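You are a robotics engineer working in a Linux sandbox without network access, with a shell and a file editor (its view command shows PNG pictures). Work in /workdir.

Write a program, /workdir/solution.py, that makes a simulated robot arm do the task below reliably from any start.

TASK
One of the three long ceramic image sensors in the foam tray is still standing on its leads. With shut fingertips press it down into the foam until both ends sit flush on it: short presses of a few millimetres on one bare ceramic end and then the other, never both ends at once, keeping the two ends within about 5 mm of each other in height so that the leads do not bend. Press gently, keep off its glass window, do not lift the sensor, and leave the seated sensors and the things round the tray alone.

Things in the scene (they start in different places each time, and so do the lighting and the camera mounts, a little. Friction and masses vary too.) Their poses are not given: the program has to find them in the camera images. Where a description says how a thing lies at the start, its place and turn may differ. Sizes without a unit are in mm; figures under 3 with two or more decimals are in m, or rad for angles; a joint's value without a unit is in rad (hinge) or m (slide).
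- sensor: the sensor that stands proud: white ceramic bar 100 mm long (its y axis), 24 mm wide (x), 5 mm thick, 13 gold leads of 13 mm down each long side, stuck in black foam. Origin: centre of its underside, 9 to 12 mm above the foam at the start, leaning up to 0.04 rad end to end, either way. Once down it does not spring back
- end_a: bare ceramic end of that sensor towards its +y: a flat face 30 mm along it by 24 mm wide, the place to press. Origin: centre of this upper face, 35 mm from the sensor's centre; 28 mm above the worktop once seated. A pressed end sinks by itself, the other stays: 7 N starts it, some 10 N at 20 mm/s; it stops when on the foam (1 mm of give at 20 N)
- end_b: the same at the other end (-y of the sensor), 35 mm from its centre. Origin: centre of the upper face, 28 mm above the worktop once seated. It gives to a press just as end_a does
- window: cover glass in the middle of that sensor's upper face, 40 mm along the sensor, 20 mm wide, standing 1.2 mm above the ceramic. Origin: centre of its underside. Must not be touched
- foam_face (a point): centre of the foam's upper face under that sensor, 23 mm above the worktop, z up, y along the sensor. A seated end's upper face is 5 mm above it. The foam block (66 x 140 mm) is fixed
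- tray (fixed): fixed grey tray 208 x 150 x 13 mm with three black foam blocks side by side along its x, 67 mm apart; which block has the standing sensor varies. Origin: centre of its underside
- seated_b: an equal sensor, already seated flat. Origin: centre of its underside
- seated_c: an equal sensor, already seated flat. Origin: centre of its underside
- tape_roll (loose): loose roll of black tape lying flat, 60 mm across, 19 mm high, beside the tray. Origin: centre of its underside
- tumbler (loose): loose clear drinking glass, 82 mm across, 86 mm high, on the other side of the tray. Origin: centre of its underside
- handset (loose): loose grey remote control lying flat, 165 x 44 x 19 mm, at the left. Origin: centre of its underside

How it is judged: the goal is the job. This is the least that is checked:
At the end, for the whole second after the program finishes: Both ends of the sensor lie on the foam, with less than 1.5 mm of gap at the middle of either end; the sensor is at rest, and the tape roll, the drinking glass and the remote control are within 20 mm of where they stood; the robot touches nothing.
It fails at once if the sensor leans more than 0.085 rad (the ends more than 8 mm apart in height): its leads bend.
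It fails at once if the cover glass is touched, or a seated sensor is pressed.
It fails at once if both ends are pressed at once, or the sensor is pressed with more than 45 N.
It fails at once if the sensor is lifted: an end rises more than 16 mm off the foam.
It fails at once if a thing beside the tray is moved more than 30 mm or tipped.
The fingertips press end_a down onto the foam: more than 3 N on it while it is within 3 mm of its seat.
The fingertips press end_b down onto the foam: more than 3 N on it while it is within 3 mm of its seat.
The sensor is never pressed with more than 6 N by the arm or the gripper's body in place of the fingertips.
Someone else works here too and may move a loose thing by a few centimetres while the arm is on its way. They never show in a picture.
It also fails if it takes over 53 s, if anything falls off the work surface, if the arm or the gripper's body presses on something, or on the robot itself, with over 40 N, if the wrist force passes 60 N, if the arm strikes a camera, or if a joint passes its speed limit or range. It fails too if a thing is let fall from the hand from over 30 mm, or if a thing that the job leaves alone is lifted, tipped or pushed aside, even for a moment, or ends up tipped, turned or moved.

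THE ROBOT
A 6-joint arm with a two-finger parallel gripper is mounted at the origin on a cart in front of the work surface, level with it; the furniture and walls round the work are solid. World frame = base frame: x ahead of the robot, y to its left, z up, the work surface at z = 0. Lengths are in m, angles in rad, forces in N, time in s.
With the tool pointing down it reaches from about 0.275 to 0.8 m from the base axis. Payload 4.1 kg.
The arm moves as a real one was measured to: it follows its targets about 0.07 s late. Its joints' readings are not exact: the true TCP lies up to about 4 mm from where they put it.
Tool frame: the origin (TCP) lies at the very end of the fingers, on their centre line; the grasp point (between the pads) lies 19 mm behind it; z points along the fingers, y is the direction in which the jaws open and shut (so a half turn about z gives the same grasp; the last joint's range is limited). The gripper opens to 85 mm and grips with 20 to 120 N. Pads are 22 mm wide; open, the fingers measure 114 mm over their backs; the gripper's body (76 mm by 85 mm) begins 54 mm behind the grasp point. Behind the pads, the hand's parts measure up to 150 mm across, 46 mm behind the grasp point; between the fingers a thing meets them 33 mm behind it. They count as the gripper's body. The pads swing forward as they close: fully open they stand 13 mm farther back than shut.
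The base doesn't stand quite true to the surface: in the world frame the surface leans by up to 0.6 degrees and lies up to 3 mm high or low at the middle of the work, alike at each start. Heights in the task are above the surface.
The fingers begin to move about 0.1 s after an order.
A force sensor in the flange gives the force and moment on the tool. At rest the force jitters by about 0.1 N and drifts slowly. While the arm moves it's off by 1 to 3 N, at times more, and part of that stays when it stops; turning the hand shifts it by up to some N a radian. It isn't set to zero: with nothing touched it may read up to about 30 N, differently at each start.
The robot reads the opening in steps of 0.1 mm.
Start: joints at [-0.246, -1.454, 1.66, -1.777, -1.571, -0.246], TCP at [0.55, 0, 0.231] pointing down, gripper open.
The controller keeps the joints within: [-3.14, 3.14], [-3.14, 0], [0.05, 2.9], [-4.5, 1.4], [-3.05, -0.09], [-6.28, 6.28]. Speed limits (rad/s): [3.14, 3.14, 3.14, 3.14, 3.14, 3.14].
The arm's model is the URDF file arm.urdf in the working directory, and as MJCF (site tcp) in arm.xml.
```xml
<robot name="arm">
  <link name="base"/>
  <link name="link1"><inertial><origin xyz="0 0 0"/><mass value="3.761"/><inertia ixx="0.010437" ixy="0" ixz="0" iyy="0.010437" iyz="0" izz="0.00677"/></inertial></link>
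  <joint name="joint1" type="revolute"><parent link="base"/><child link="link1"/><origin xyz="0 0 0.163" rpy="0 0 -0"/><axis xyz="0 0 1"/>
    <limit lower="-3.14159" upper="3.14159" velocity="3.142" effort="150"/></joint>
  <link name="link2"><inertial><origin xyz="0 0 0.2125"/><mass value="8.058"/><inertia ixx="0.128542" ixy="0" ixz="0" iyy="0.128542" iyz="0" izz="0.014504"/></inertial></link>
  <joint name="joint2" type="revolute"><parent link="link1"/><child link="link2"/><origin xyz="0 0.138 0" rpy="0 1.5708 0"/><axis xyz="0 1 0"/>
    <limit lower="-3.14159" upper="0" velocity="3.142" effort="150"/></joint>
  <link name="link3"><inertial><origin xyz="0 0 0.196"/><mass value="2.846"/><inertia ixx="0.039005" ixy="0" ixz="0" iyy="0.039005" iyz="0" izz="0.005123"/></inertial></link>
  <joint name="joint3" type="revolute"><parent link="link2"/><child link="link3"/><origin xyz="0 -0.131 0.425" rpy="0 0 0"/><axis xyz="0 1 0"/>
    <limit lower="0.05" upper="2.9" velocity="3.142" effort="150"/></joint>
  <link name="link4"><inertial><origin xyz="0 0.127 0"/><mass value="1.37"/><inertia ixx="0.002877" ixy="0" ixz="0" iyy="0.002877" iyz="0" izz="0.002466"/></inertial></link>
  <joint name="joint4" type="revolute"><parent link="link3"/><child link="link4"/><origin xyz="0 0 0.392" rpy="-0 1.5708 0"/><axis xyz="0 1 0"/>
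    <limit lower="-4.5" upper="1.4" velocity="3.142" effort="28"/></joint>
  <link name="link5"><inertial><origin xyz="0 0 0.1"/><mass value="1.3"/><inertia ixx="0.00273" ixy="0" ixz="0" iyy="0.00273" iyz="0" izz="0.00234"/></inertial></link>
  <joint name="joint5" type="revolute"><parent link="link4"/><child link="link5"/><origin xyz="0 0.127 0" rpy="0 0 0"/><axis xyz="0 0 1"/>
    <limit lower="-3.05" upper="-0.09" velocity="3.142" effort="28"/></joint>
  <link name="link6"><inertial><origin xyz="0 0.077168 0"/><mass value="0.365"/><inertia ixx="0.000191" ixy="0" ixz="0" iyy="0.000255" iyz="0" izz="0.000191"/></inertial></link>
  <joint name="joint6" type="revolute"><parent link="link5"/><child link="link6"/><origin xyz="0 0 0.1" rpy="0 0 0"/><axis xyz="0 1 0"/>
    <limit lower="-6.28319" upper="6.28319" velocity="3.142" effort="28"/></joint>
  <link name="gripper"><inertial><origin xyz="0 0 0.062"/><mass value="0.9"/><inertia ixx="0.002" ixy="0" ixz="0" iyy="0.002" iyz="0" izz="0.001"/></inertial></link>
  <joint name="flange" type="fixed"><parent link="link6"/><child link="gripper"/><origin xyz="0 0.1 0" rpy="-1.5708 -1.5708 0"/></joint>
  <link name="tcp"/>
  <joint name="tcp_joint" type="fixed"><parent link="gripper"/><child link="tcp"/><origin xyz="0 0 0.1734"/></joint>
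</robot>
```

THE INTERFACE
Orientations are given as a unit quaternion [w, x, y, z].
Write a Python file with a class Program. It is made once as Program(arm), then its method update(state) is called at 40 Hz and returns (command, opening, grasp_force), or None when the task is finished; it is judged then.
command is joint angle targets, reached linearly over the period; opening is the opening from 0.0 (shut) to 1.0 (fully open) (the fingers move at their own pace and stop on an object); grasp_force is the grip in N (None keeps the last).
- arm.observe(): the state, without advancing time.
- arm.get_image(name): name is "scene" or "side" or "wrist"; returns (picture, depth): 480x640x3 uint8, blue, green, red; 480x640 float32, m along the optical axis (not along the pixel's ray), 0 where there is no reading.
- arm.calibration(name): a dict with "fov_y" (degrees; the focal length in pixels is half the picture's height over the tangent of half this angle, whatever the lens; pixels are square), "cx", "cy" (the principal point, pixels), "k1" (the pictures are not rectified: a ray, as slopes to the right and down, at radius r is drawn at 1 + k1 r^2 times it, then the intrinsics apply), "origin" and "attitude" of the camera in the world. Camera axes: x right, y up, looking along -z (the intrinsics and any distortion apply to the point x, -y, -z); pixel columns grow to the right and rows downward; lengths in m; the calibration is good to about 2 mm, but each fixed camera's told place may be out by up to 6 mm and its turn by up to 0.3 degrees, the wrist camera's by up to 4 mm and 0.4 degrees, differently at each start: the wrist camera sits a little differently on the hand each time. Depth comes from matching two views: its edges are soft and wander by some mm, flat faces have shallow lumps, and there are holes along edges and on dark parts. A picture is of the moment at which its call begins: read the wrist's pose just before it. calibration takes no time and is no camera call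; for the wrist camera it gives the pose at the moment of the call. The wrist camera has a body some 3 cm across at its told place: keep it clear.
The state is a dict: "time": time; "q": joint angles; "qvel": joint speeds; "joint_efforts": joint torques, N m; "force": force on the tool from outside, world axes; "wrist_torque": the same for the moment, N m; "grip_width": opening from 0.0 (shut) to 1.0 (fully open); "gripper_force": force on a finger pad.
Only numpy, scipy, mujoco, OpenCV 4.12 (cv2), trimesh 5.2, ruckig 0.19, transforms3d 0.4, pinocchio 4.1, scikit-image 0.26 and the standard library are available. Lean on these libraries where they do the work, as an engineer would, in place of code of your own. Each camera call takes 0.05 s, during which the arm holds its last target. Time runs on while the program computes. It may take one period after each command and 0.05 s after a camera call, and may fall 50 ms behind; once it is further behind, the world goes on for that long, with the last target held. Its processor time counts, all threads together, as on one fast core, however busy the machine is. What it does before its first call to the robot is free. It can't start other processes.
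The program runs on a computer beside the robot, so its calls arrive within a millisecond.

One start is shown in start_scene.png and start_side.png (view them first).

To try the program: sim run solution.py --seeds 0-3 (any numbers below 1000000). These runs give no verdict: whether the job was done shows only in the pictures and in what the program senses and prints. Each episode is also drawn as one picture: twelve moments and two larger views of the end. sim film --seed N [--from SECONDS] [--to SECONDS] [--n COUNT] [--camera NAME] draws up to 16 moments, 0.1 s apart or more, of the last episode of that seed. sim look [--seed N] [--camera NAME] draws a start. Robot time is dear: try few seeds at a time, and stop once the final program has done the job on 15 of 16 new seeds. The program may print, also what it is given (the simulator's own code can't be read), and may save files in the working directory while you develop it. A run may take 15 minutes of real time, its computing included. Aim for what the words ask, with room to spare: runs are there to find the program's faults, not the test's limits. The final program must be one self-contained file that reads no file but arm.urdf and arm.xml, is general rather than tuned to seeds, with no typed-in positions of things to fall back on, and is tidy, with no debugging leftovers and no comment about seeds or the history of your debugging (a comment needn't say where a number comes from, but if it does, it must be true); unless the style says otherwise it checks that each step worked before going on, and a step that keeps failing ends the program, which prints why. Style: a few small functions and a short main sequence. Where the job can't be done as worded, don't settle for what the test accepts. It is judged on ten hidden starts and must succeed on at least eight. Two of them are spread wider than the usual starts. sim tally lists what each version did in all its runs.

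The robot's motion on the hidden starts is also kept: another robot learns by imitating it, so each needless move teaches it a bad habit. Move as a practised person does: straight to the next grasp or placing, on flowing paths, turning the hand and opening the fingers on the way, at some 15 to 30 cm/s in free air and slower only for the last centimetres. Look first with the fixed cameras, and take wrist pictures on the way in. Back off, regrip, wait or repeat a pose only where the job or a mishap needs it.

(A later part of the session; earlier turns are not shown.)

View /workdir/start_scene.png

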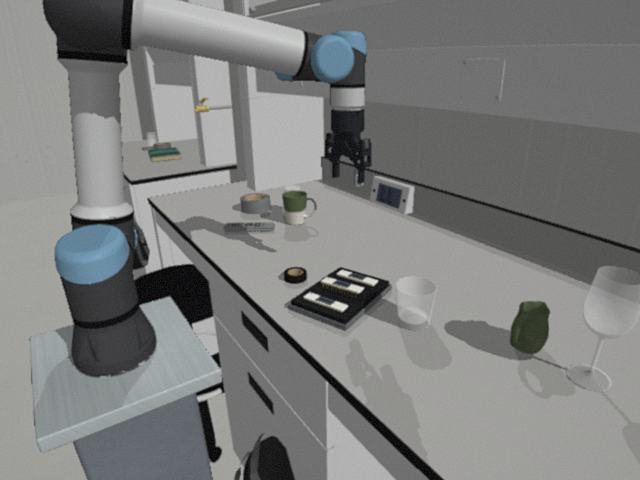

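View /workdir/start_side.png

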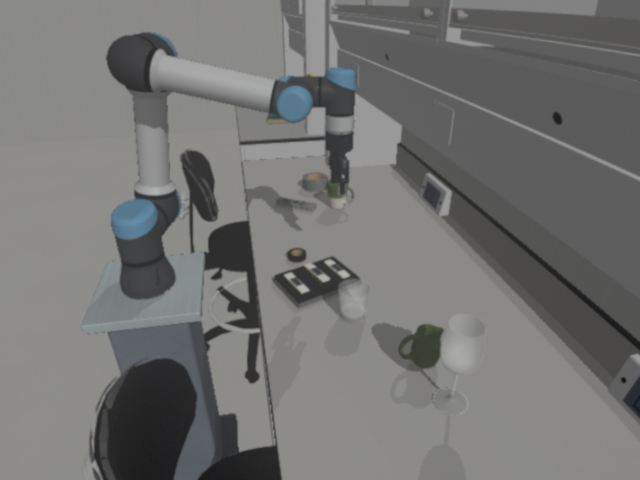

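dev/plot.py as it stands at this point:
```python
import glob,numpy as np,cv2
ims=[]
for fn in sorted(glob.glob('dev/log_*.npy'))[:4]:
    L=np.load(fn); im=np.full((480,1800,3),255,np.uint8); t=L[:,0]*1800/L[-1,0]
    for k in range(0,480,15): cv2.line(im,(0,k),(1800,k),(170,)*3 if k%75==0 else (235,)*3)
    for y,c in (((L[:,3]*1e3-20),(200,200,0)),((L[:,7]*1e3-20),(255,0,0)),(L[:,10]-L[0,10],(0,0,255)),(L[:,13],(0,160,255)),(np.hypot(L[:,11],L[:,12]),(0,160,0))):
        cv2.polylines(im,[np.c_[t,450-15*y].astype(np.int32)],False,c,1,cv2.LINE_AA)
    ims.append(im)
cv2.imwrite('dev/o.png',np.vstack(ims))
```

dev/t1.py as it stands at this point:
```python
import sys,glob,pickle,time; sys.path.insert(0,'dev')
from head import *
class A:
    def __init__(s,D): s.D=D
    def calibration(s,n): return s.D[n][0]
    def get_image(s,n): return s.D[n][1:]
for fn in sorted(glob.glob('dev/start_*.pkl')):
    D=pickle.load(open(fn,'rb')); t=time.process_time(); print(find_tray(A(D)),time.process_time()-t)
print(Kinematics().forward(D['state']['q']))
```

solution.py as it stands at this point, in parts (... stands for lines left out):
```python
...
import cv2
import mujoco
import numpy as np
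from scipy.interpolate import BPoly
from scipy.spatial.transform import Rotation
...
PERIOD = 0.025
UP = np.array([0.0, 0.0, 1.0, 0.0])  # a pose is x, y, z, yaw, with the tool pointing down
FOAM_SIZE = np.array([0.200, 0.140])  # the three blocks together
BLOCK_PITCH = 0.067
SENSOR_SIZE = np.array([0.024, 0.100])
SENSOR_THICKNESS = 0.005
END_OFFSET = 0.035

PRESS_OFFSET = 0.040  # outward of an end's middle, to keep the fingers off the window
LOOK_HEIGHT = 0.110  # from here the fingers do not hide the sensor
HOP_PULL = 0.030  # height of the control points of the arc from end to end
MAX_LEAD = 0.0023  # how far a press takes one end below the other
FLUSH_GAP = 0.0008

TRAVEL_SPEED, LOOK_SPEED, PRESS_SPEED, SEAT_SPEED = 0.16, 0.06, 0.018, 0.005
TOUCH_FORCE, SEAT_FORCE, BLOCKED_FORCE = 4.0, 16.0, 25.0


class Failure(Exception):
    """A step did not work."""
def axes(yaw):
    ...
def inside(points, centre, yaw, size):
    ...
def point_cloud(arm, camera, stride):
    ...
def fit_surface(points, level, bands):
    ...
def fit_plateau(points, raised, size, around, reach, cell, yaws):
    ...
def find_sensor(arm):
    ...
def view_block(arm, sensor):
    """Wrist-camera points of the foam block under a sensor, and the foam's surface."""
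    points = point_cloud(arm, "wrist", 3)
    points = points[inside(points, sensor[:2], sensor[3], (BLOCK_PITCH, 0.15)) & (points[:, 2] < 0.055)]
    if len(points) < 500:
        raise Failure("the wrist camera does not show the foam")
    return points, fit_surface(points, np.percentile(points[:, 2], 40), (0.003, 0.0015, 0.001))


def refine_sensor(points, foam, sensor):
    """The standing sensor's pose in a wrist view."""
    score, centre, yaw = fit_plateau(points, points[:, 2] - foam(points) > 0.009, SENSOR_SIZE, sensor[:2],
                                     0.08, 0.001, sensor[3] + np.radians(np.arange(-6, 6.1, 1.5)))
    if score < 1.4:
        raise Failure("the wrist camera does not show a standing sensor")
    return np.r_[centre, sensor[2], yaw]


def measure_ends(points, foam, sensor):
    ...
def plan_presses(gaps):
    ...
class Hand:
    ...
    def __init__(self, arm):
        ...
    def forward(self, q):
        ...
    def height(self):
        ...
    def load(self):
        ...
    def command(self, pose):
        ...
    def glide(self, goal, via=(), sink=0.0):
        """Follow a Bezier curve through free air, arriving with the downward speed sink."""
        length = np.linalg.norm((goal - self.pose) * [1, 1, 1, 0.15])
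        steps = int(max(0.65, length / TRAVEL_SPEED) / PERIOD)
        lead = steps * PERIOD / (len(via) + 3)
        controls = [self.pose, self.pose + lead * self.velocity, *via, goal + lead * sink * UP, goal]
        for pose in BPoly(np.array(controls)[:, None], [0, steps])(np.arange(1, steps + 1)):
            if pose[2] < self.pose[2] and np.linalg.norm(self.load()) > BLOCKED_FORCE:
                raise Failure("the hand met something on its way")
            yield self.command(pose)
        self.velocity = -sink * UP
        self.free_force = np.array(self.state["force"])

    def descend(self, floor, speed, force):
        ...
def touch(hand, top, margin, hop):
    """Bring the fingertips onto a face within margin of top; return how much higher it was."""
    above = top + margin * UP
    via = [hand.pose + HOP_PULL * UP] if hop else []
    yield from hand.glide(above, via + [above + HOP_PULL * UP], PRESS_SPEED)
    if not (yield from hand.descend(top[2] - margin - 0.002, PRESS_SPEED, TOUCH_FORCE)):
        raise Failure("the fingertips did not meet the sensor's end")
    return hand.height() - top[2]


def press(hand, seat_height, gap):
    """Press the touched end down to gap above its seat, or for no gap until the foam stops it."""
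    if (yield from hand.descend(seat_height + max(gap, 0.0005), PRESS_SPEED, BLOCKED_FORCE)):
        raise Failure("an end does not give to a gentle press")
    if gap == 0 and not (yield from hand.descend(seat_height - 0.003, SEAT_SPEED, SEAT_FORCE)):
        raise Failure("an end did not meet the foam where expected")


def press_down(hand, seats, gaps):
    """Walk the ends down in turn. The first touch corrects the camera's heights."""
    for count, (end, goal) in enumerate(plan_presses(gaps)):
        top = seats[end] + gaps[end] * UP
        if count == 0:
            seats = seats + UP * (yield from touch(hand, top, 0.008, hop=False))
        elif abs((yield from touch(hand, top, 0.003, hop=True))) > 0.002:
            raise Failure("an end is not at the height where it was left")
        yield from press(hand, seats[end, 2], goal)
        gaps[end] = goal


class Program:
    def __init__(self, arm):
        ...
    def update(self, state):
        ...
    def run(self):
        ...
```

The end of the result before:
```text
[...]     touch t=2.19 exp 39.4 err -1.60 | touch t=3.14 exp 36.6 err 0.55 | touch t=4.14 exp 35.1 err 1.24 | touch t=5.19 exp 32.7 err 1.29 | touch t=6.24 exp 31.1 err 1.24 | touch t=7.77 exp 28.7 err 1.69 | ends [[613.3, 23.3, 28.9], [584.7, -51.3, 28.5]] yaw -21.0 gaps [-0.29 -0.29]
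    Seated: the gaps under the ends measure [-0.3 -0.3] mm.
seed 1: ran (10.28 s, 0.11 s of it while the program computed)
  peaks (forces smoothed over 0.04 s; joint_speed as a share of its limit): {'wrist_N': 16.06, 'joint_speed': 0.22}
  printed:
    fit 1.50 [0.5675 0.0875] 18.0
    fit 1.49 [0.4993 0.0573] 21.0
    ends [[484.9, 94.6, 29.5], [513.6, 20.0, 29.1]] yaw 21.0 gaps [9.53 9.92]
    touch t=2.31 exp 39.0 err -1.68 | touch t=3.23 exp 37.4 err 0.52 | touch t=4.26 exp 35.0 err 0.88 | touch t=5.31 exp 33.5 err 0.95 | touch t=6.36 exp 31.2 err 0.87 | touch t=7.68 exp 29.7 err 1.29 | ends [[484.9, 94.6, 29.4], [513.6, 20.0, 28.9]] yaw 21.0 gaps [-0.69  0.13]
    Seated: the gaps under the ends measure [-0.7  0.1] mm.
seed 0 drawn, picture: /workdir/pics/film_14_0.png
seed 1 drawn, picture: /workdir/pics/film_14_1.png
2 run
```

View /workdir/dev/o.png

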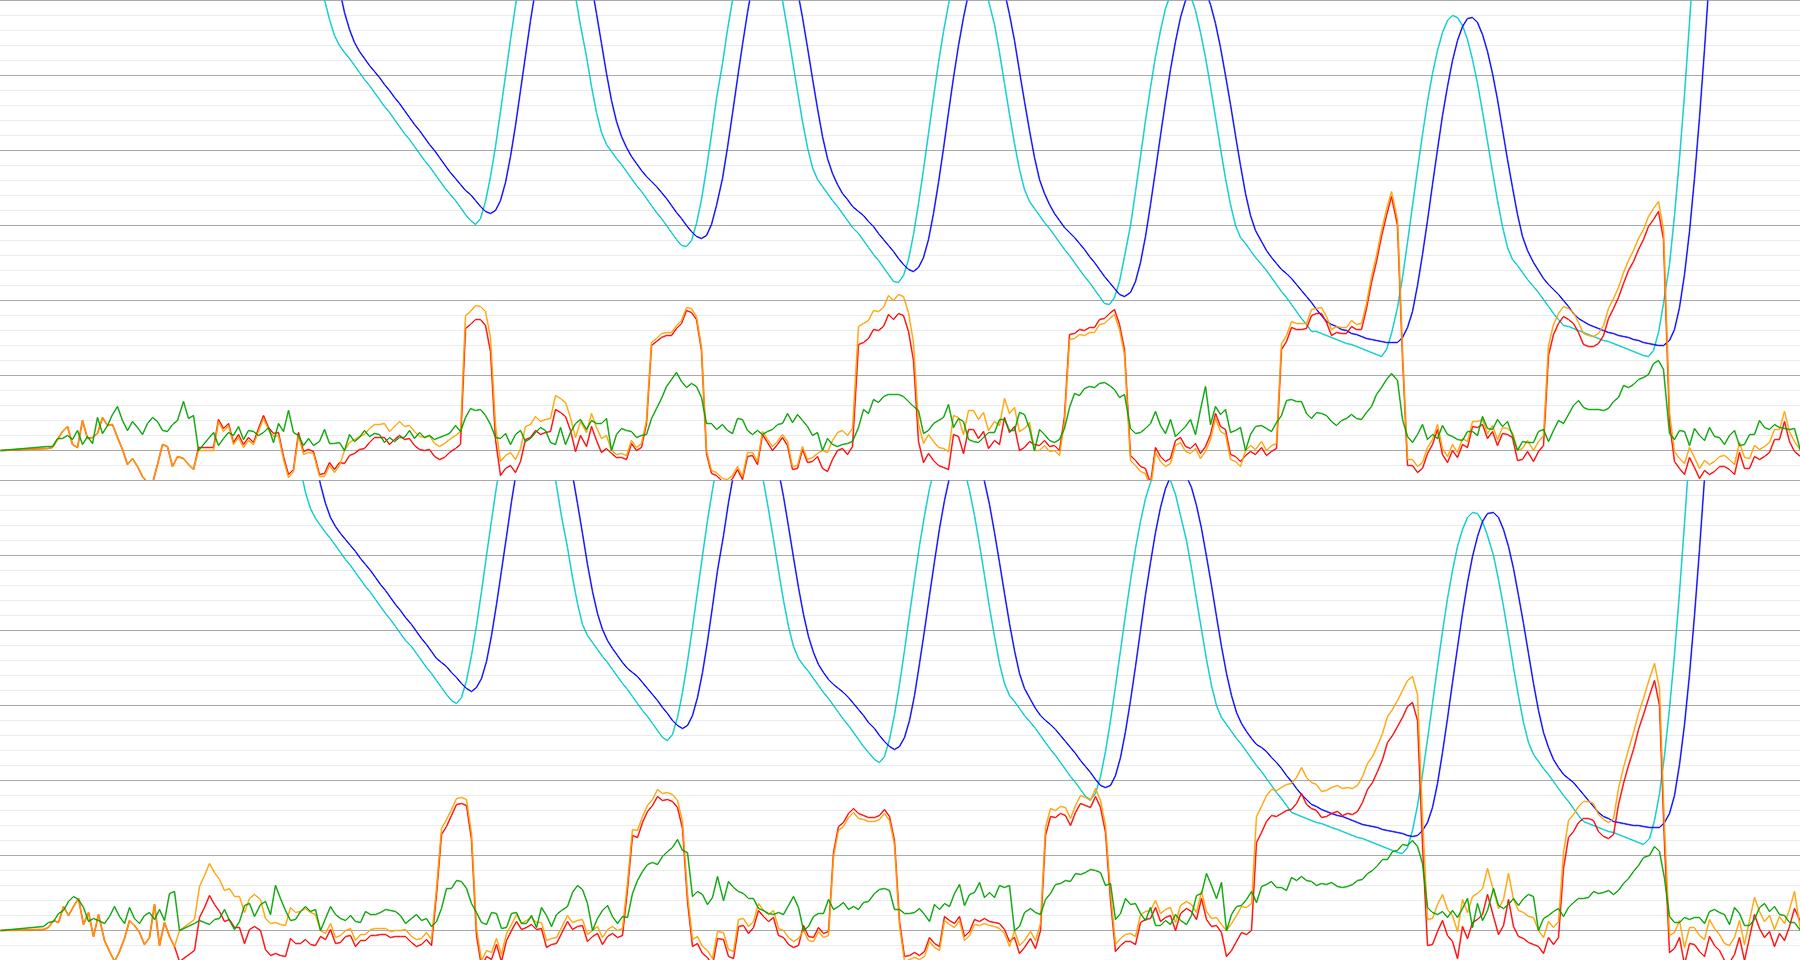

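```bash
cd /workdir; python3 - <<'E'
s=open('solution.py').read()
def r(a,b):
    global s
    assert s.count(a)==1,a
    s=s.replace(a,b)
r("FLUSH_GAP = 0.0008\n","ARM_GIVE = 0.0006  # the arm stays this far above its target while it presses\nFLUSH_GAP = 0.001\n")
r("score < 1.4","score < 1.0")
r("""        for pose in BPoly(""","""        self.velocity, forces = np.zeros(4), []
        for pose in BPoly(""")
r("""            yield self.command(pose)
        self.velocity = -sink * UP
        self.free_force = np.array(self.state["force"])
""","""            yield self.command(pose)
            forces.append(self.state["force"])
        self.velocity = -sink * UP
        self.free_force = np.median(forces, axis=0)
""")
r("arriving with the downward speed sink.","arriving at the downward speed sink; zero the force.")
r("seat_height + max(gap, 0.0005), PRESS","seat_height + max(gap, FLUSH_GAP) - ARM_GIVE, PRESS")
r('''camera's heights."""
''','''camera's heights."""
    if hand.state["grip_width"] > 0.05:
        raise Failure("the fingers are not shut")
''') if False else None
r("""PRESS_SPEED)
    if not (yield""","""PRESS_SPEED)
    if hand.state["grip_width"] > 0.03:
        raise Failure("the fingers did not shut")
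    if not (yield""")
open('solution.py','w').write(s)
E
rm dev/log_*.npy; cat solution.py dev/log_tail.py > dev/logged.py; sim run dev/logged.py --seeds 2-5; python3 dev/plot.py; sim film --seed 4 --from 1.8 --to 9 --n 16 --camera wrist
```

View /workdir/pics/film_14_0.png

View /workdir/dev/o.png

```text
seed 2: ran (10.52 s, 0.1 s of it while the program computed)
  peaks (forces smoothed over 0.04 s; joint_speed as a share of its limit): {'wrist_N': 17.11, 'joint_speed': 0.26}
  printed:
    fit 1.44 [0.6075 0.0275] -18.0
    fit 1.44 [0.607 0.021] -18.0
    ends [[619.4, 59.0, 27.6], [594.6, -17.0, 27.6]] yaw -18.0 gaps [11.03 10.09]
    touch t=2.12 exp 38.7 err -0.28 | touch t=3.12 exp 37.4 err 0.41 | touch t=4.20 exp 35.4 err 0.46 | touch t=5.25 exp 33.4 err 0.88 | touch t=6.33 exp 31.4 err 0.80 | touch t=7.92 exp 29.4 err 0.96 | ends [[619.4, 59.0, 27.4], [594.6, -17.0, 27.4]] yaw -18.0 gaps [-0.47  0.07]
    Seated: the gaps under the ends measure [-0.5  0.1] mm.
seed 3: ran (11.32 s, 0.1 s of it while the program computed)
  peaks (forces smoothed over 0.04 s; joint_speed as a share of its limit): {'wrist_N': 18.36, 'joint_speed': 0.17}
  printed:
    fit 1.52 [ 0.6275 -0.0875] 0.0
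    fit 1.40 [ 0.685 -0.094] 4.5
    ends [[681.9, -54.1, 28.6], [688.1, -133.9, 28.2]] yaw 4.5 gaps [10.73 11.11]
    touch t=2.70 exp 39.3 err -1.72 | touch t=3.67 exp 37.6 err 0.49 | touch t=4.75 exp 35.0 err 0.87 | touch t=5.85 exp 33.3 err 0.86 | touch t=6.95 exp 30.8 err 0.91 | touch t=8.50 exp 29.0 err 0.89 | ends [[681.9, -54.1, 28.4], [688.1, -133.9, 27.9]] yaw 4.5 gaps [-0.57 -0.04]
    Seated: the gaps under the ends measure [-0.6 -0. ] mm.
seed 4: ran (10.42 s, 0.1 s of it while the program computed)
  peaks (forces smoothed over 0.04 s; joint_speed as a share of its limit): {'wrist_N': 18.22, 'joint_speed': 0.24}
  printed:
    fit 1.43 [ 0.5875 -0.0075] -18.0
    fit 1.50 [0.5243 0.0027] -18.0
    ends [[536.6, 40.7, 24.8], [511.9, -35.3, 24.5]] yaw -18.0 gaps [11.63  9.56]
    touch t=1.90 exp 36.4 err 3.19 | touch t=2.98 exp 37.3 err -0.01 | touch t=4.03 exp 35.6 err 0.50 | touch t=5.10 exp 33.4 err 0.46 | touch t=6.17 exp 31.8 err 0.49 | touch t=7.83 exp 29.6 err 0.55 | ends [[536.6, 40.7, 24.8], [511.9, -35.3, 24.6]] yaw -18.0 gaps [-0.46  0.08]
    Seated: the gaps under the ends measure [-0.5  0.1] mm.
seed 5: ran (10.58 s, 0.11 s of it while the program computed)
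  peaks (forces smoothed over 0.04 s; joint_speed as a share of its limit): {'wrist_N': 17.71, 'joint_speed': 0.2}
  printed:
    fit 1.41 [0.5425 0.0375] -9.0
    fit 1.49 [0.546 0.031] -10.5
    ends [[553.3, 70.3, 27.2], [538.7, -8.3, 27.0]] yaw -10.5 gaps [10.61 10.89]
    touch t=2.08 exp 37.9 err 0.51 | touch t=3.08 exp 38.3 err 0.03 | touch t=4.16 exp 36.0 err 0.52 | touch t=5.26 exp 34.1 err 0.46 | touch t=6.36 exp 31.7 err 0.57 | touch t=7.86 exp 29.8 err 0.51 | ends [[553.3, 70.3, 27.3], [538.7, -8.3, 27.0]] yaw -10.5 gaps [-0.28  0.1 ]
    Seated: the gaps under the ends measure [-0.3  0.1] mm.
seed 2 drawn, picture: /workdir/pics/film_18_2.png
seed 3 drawn, picture: /workdir/pics/film_18_3.png
seed 4 drawn, picture: /workdir/pics/film_18_4.png
seed 5 drawn, picture: /workdir/pics/film_18_5.png
4 run
picture: /workdir/pics/part_0_4.png
```

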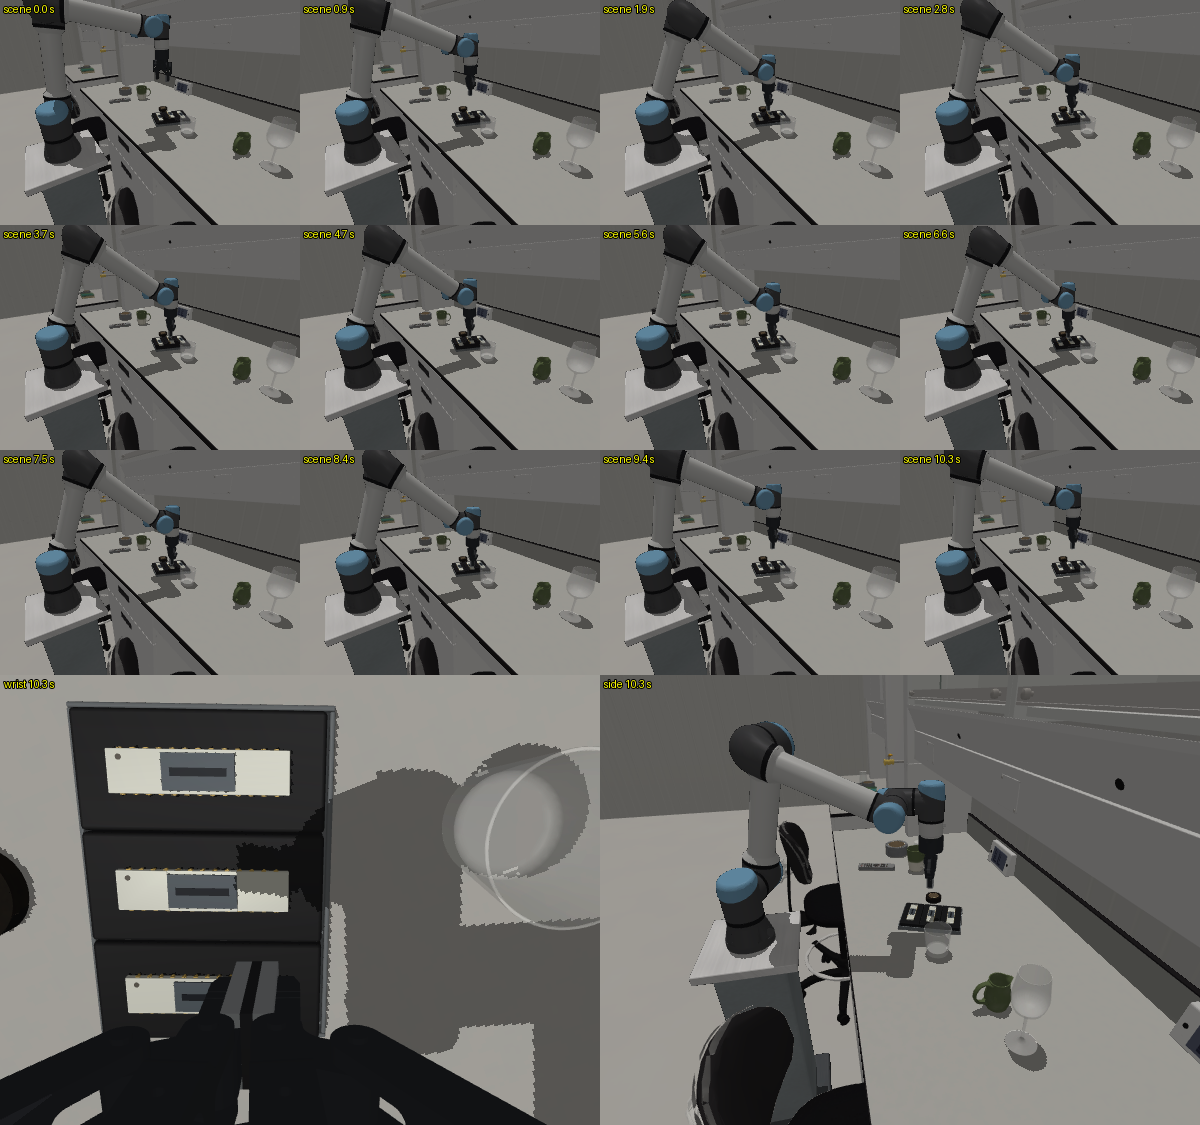

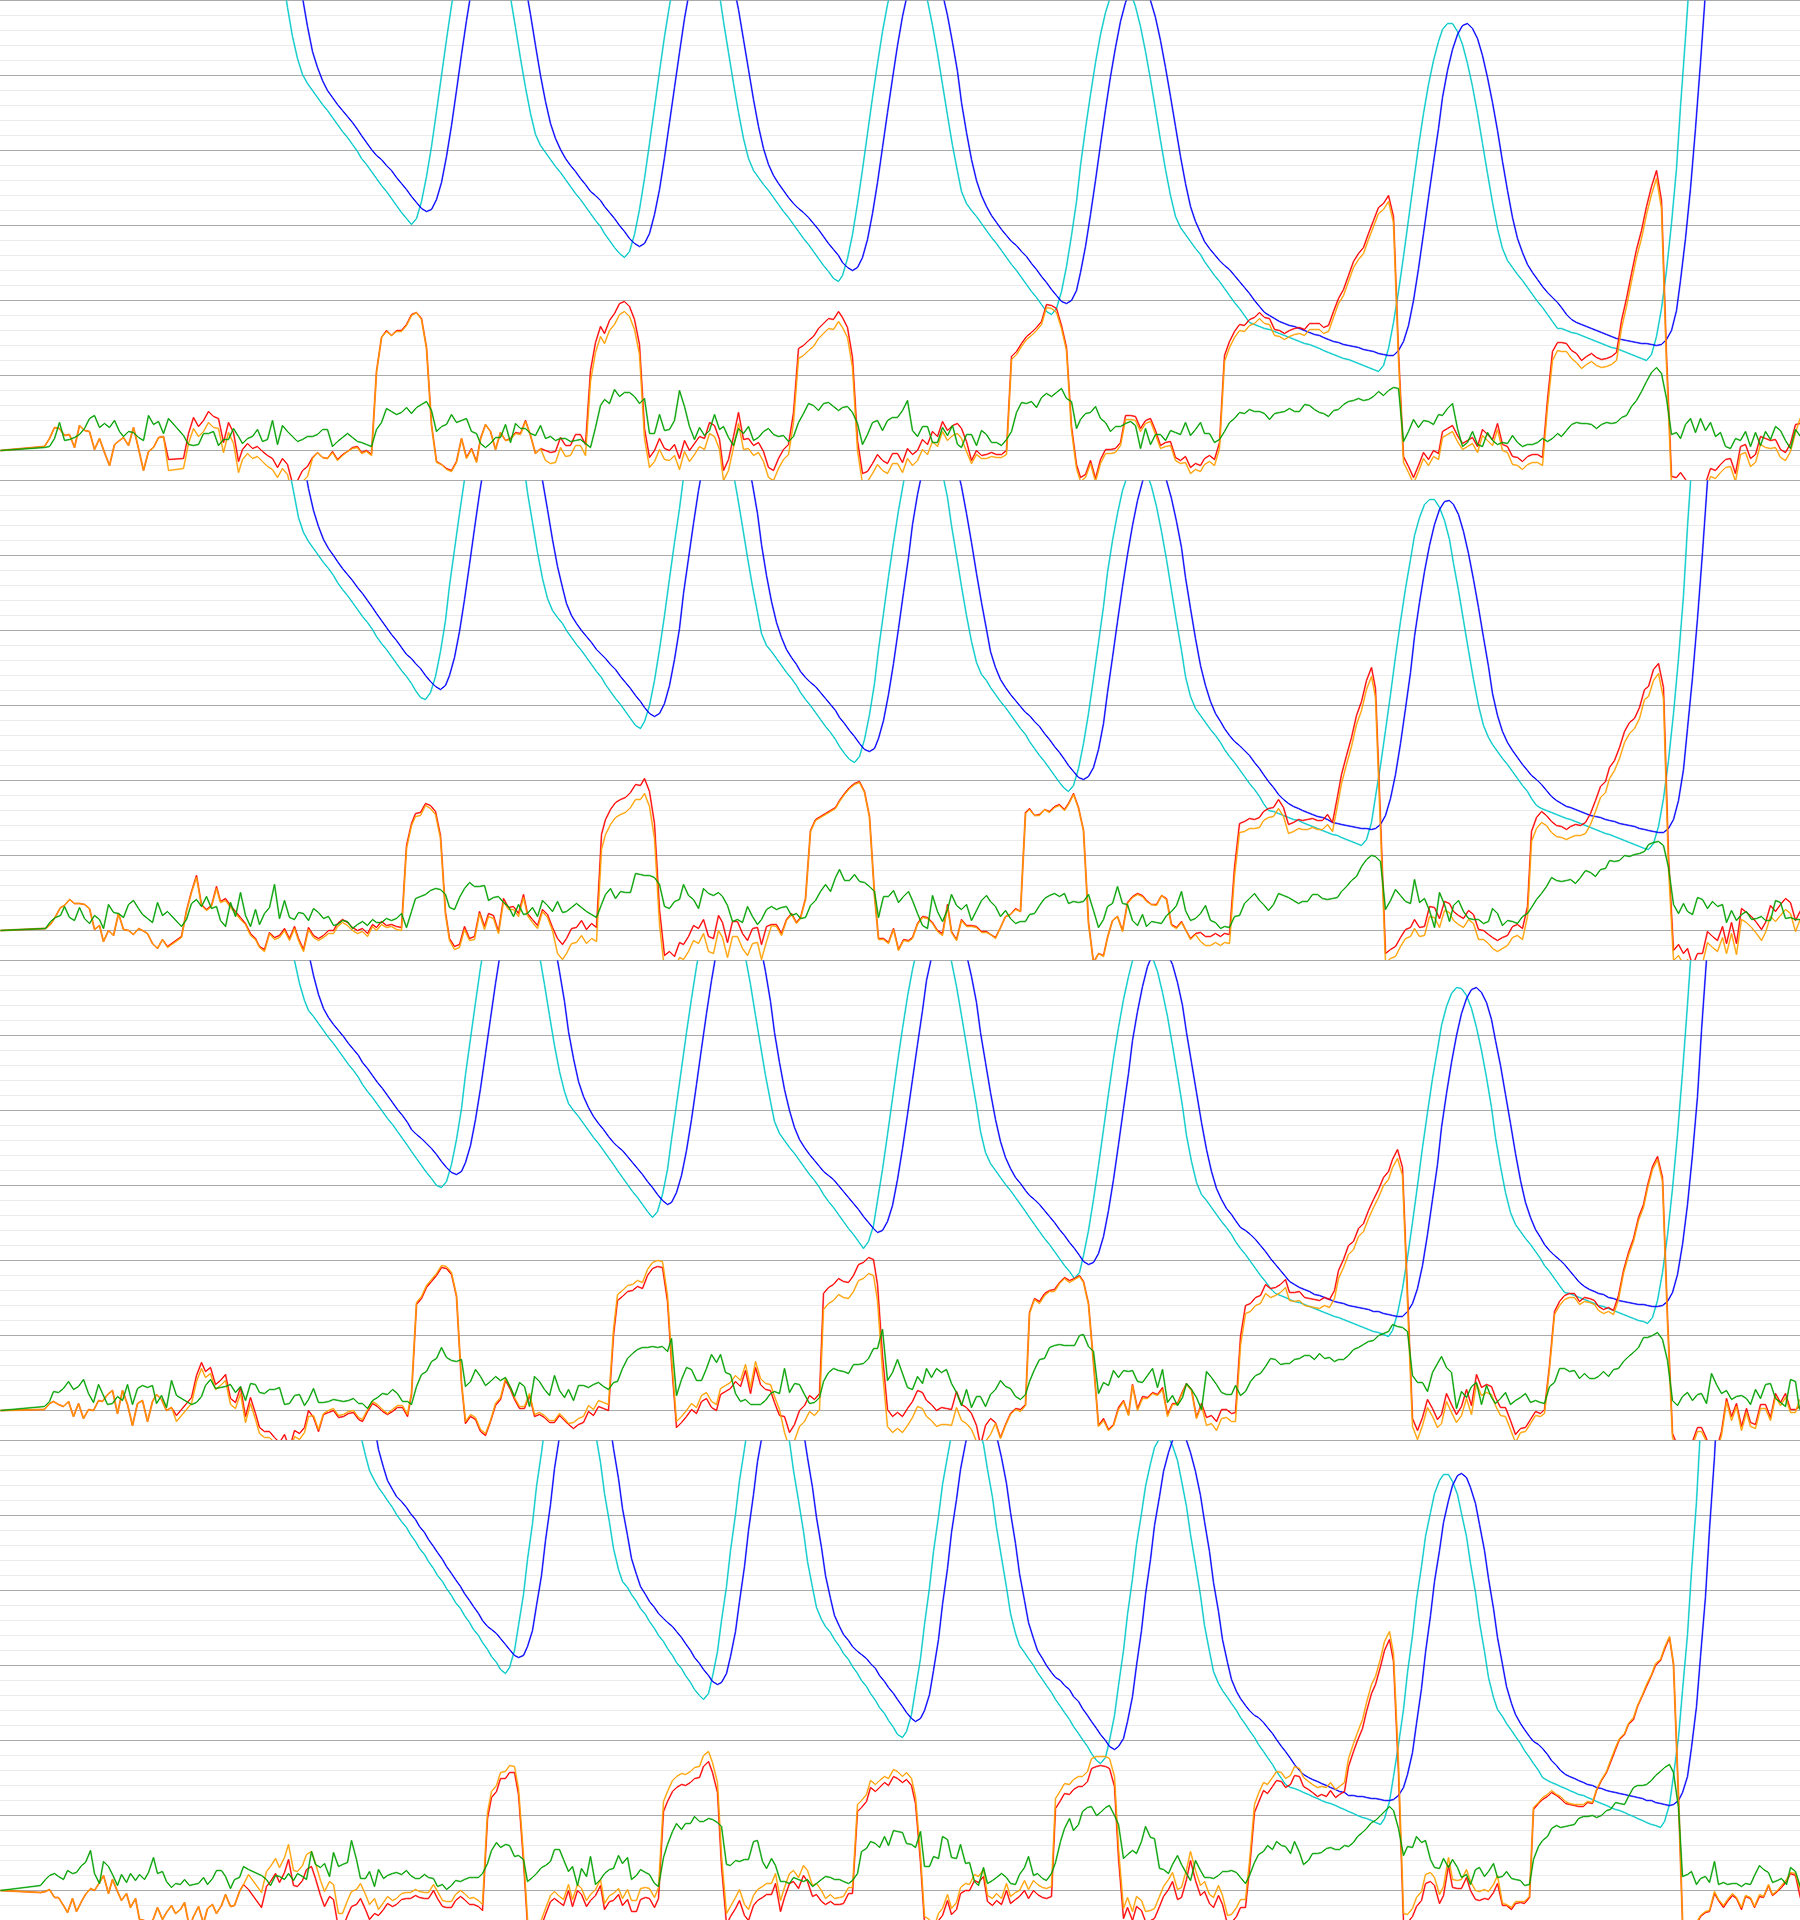

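View /workdir/pics/part_0_4.png

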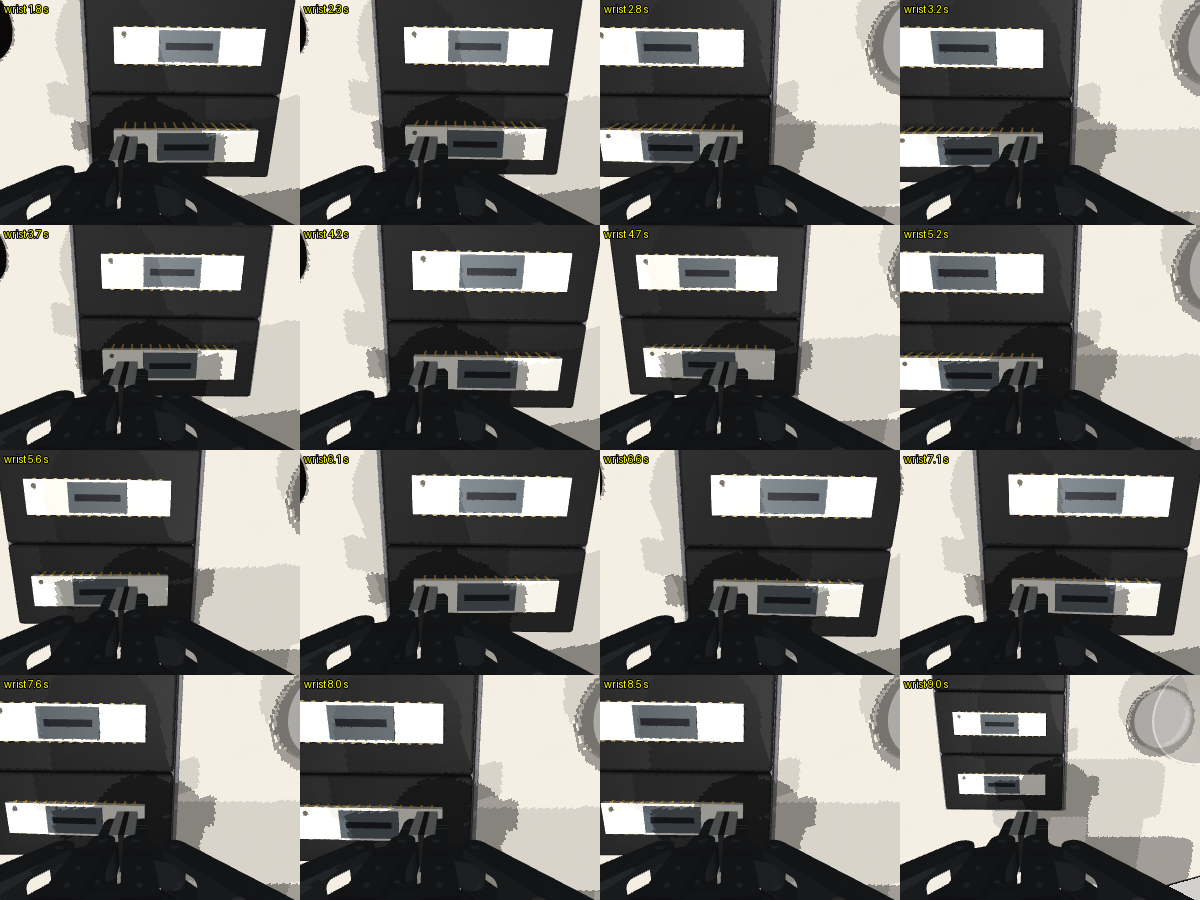

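```bash
cd /workdir; sed -i 's/(points\[:, 2\] < 0.055)/(points[:, 2] < 0.065)/' solution.py
cat > dev/t3.py <<'E'
import sys,glob,pickle; sys.path.insert(0,'.')
from solution import *
class A:
    def __init__(s,D,n): s.D=D; s.n=n
    def calibration(s,n): return s.D[s.n or n][0]
    def get_image(s,n): return s.D[s.n or n][1:]
for fn in sorted(glob.glob('dev/start_*.pkl')):
    D=pickle.load(open(fn,'rb')); print(*[np.round(find_sensor(A(D,n)),3) for n in (None,'scene','side')])
E
python3 dev/t3.py; sim run solution.py --seeds 100-107
```

```text
[ 0.608  0.028  0.037 -0.314] [ 0.608  0.028  0.037 -0.314] [ 0.613  0.038  0.037 -0.262]
[ 0.695 -0.087  0.038  0.   ] [ 0.695 -0.087  0.038  0.   ] [ 0.695 -0.092  0.038  0.   ]
[0.504 0.067 0.036 0.314] [0.505 0.063 0.035 0.367] [0.504 0.067 0.036 0.314]
[ 0.603 -0.007  0.037 -0.367] [ 0.603 -0.007  0.038 -0.419] [ 0.598 -0.007  0.037 -0.367]
[ 0.543  0.038  0.038 -0.157] [0.548 0.048 0.039 0.   ] [0.538 0.038 0.038 0.   ]
[ 0.524  0.013  0.039 -0.314] [ 0.522  0.006  0.037 -0.209] [ 0.518  0.005  0.04  -0.262]
seed 100: ran (10.79 s, 0.09 s of it while the program computed)
  peaks (forces smoothed over 0.04 s; joint_speed as a share of its limit): {'wrist_N': 18.85, 'joint_speed': 0.19}
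  printed:
    Seated: the gaps under the ends measure [-0.5 -0. ] mm.
seed 101: ran (11.04 s, 0.09 s of it while the program computed)
  peaks (forces smoothed over 0.04 s; joint_speed as a share of its limit): {'wrist_N': 18.03, 'joint_speed': 0.18}
  printed:
    Seated: the gaps under the ends measure [-0.7 -0.1] mm.
seed 102: ran (10.36 s, 0.11 s of it while the program computed)
  peaks (forces smoothed over 0.04 s; joint_speed as a share of its limit): {'wrist_N': 18.03, 'joint_speed': 0.18}
  printed:
    Seated: the gaps under the ends measure [-0.6 -0. ] mm.
seed 103: ran (10.5 s, 0.1 s of it while the program computed)
  peaks (forces smoothed over 0.04 s; joint_speed as a share of its limit): {'wrist_N': 17.82, 'joint_speed': 0.23}
  printed:
    Seated: the gaps under the ends measure [-0.2 -0.2] mm.
seed 104: ran (10.89 s, 0.09 s of it while the program computed)
  peaks (forces smoothed over 0.04 s; joint_speed as a share of its limit): {'wrist_N': 17.49, 'joint_speed': 0.23}
  printed:
    Seated: the gaps under the ends measure [-0.7  0.2] mm.
seed 105: ran (11.39 s, 0.12 s of it while the program computed)
  peaks (forces smoothed over 0.04 s; joint_speed as a share of its limit): {'wrist_N': 17.63, 'joint_speed': 0.18}
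  printed:
    Seated: the gaps under the ends measure [-0.7 -0.2] mm.
seed 106: ran (10.61 s, 0.11 s of it while the program computed)
  peaks (forces smoothed over 0.04 s; joint_speed as a share of its limit): {'wrist_N': 17.62, 'joint_speed': 0.21}
  printed:
    Seated: the gaps under the ends measure [-0.5  0.1] mm.
seed 107: ran (10.42 s, 0.12 s of it while the program computed)
  peaks (forces smoothed over 0.04 s; joint_speed as a share of its limit): {'wrist_N': 17.36, 'joint_speed': 0.24}
  printed:
    Seated: the gaps under the ends measure [-0.4  0.1] mm.
seed 100 drawn, picture: /workdir/pics/film_26_100.png
seed 101 drawn, picture: /workdir/pics/film_26_101.png
seed 102 drawn, picture: /workdir/pics/film_26_102.png
seed 103 drawn, picture: /workdir/pics/film_26_103.png
seed 104 drawn, picture: /workdir/pics/film_26_104.png
seed 105 drawn, picture: /workdir/pics/film_26_105.png
seed 106 drawn, picture: /workdir/pics/film_26_106.png
seed 107 drawn, picture: /workdir/pics/film_26_107.png
8 run
```

```bash
cd /workdir; sim run solution.py --seeds 108-115 | grep -v drawn; python3 - <<'E'
import cv2,glob,numpy as np
ims=[cv2.resize(cv2.imread(glob.glob(f'pics/film_*_{s}.png')[0])[675:],(640,240),interpolation=cv2.INTER_AREA) for s in range(100,116)]
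ims+=[ims[0]*0]*2
cv2.imwrite('dev/o.png',np.vstack([np.hstack(ims[i:i+3]) for i in range(0,18,3)]))
E
sim tally
```

View /workdir/dev/o.png

```text
seed 108: ran (10.38 s, 0.08 s of it while the program computed)
  peaks (forces smoothed over 0.04 s; joint_speed as a share of its limit): {'wrist_N': 18.52, 'joint_speed': 0.21}
  printed:
    Seated: the gaps under the ends measure [-0.8 -0.1] mm.
seed 109: ran (10.64 s, 0.09 s of it while the program computed)
  peaks (forces smoothed over 0.04 s; joint_speed as a share of its limit): {'wrist_N': 17.03, 'joint_speed': 0.23}
  printed:
    Seated: the gaps under the ends measure [-0.6 -0.1] mm.
seed 110: ran (10.53 s, 0.08 s of it while the program computed)
  peaks (forces smoothed over 0.04 s; joint_speed as a share of its limit): {'wrist_N': 17.15, 'joint_speed': 0.21}
  printed:
    Seated: the gaps under the ends measure [-0.6  0.1] mm.
seed 111: ran (11.16 s, 0.08 s of it while the program computed)
  peaks (forces smoothed over 0.04 s; joint_speed as a share of its limit): {'wrist_N': 18.17, 'joint_speed': 0.18}
  printed:
    Seated: the gaps under the ends measure [-0.4  0.1] mm.
seed 112: ran (10.93 s, 0.11 s of it while the program computed)
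  peaks (forces smoothed over 0.04 s; joint_speed as a share of its limit): {'wrist_N': 17.48, 'joint_speed': 0.32}
  printed:
    Seated: the gaps under the ends measure [-0.3 -0. ] mm.
seed 113: ran (10.83 s, 0.11 s of it while the program computed)
  peaks (forces smoothed over 0.04 s; joint_speed as a share of its limit): {'wrist_N': 17.86, 'joint_speed': 0.18}
  printed:
    Seated: the gaps under the ends measure [-0.1 -0.2] mm.
seed 114: ran (10.83 s, 0.11 s of it while the program computed)
  peaks (forces smoothed over 0.04 s; joint_speed as a share of its limit): {'wrist_N': 18.26, 'joint_speed': 0.2}
  printed:
    Seated: the gaps under the ends measure [-0.3 -0.1] mm.
seed 115: ran (11.54 s, 0.12 s of it while the program computed)
  peaks (forces smoothed over 0.04 s; joint_speed as a share of its limit): {'wrist_N': 17.69, 'joint_speed': 0.17}
  printed:
    Seated: the gaps under the ends measure [-0.6  0.2] mm.
8 run
version 1, dev/grab.py: 6 runs, on seeds 0-5; peak wrist force 0 N, highest fall 0 mm, largest shift of a thing to be left alone 0 mm
version 2, dev/grab2.py: 6 runs, on seeds 0-5; peak wrist force 1 N, highest fall 0 mm, largest shift of a thing to be left alone 0 mm
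version 3, dev/logged.py: 2 runs, on seeds 0-1; peak wrist force 16 N, highest fall 0 mm, largest shift of a thing to be left alone 0 mm
version 4, dev/logged.py: 4 runs, on seeds 2-5; peak wrist force 18 N, highest fall 0 mm, largest shift of a thing to be left alone 0 mm
version 5, solution.py as it stands: 16 runs, on seeds 100-115; peak wrist force 19 N, highest fall 0 mm, largest shift of a thing to be left alone 0 mm
```

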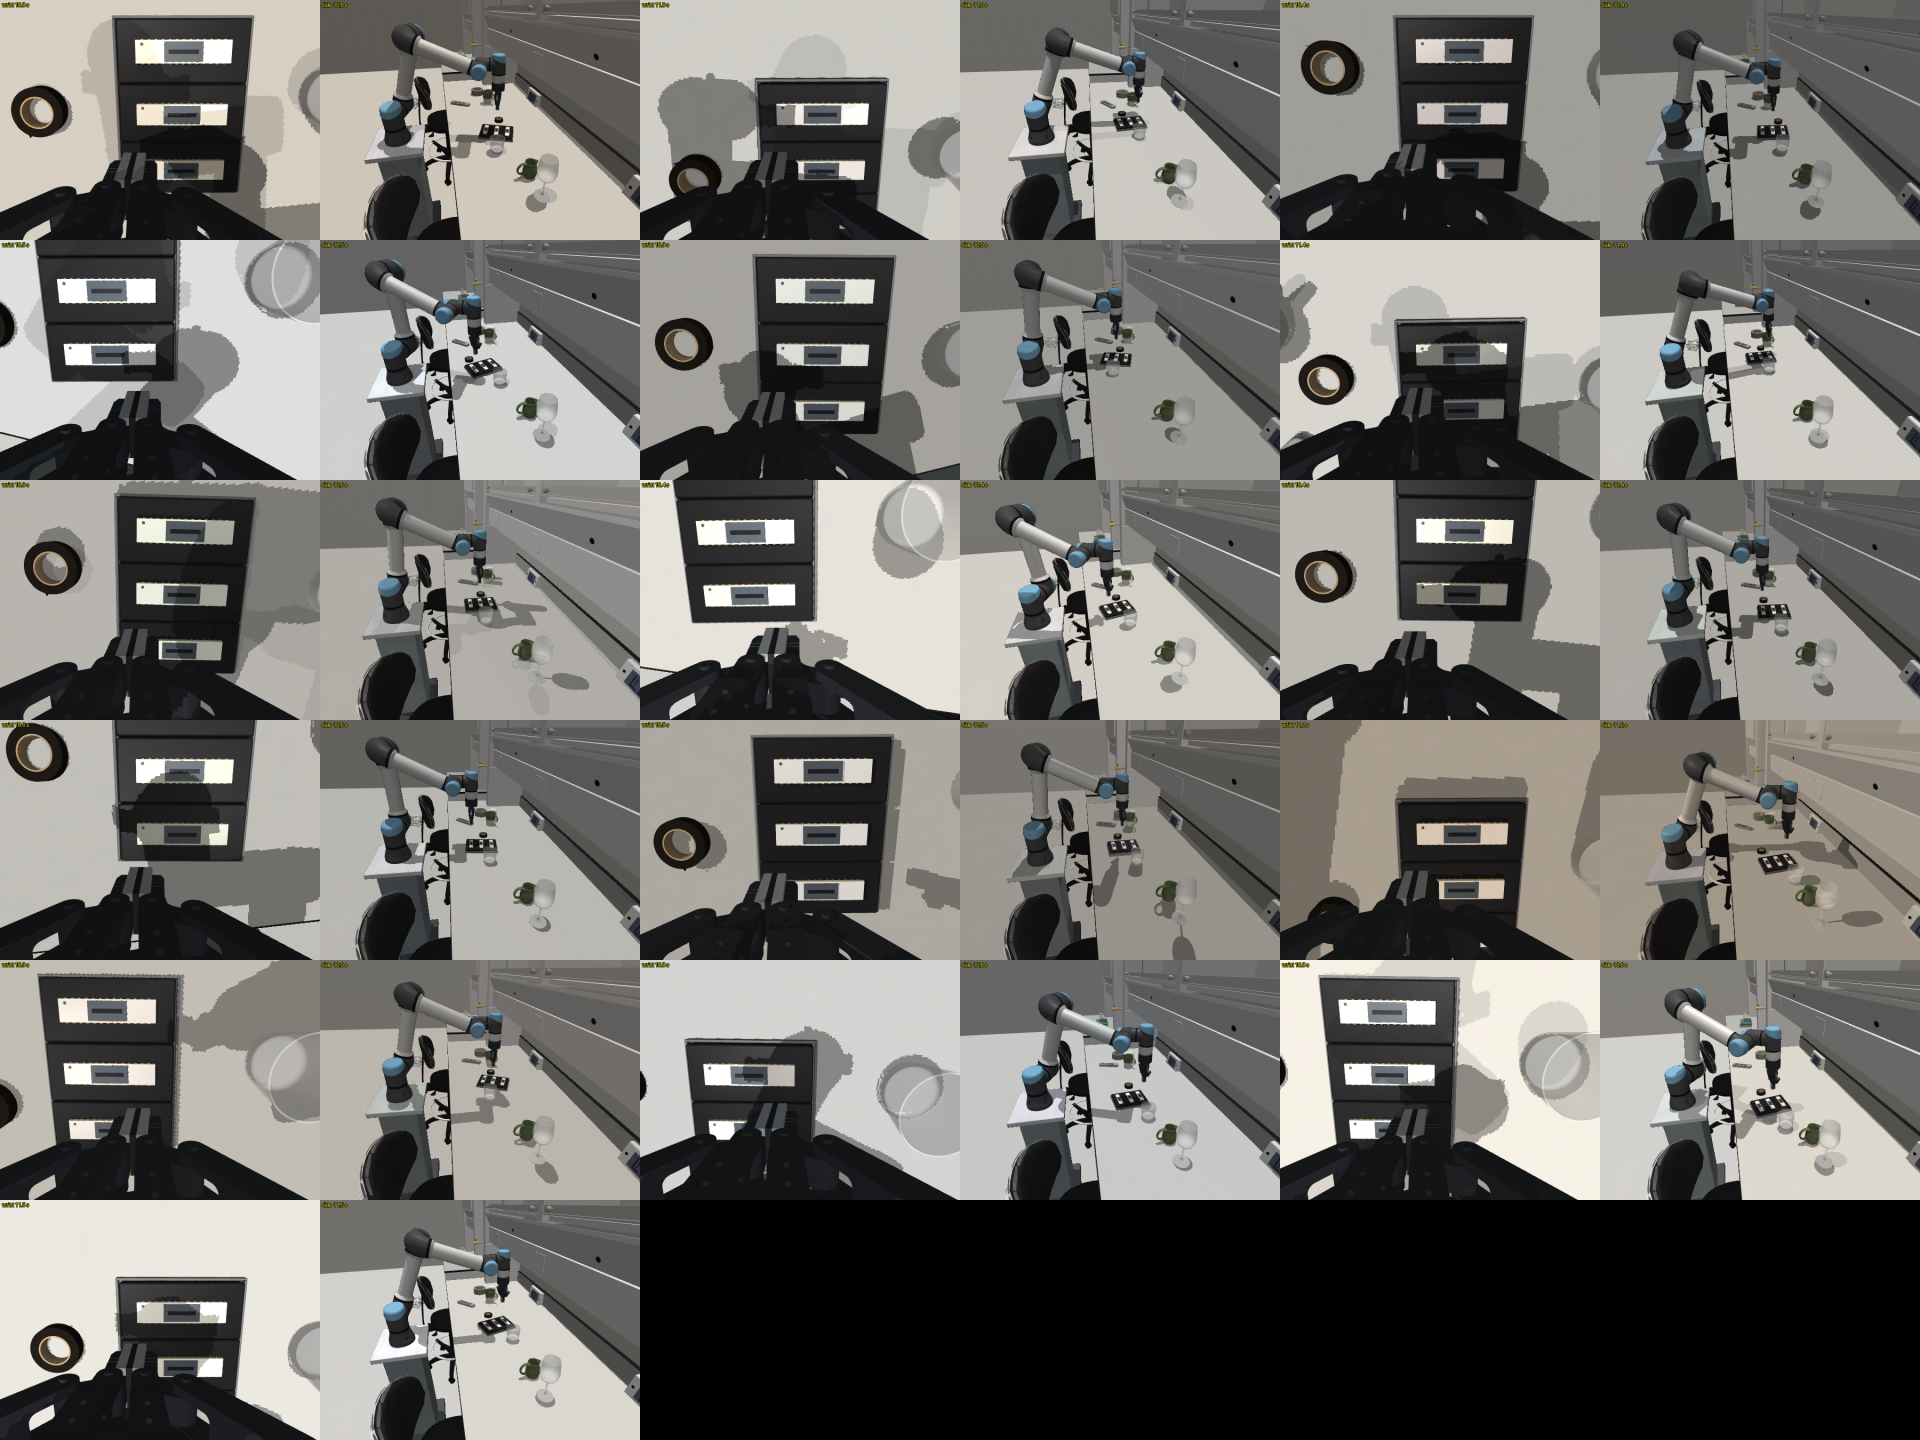

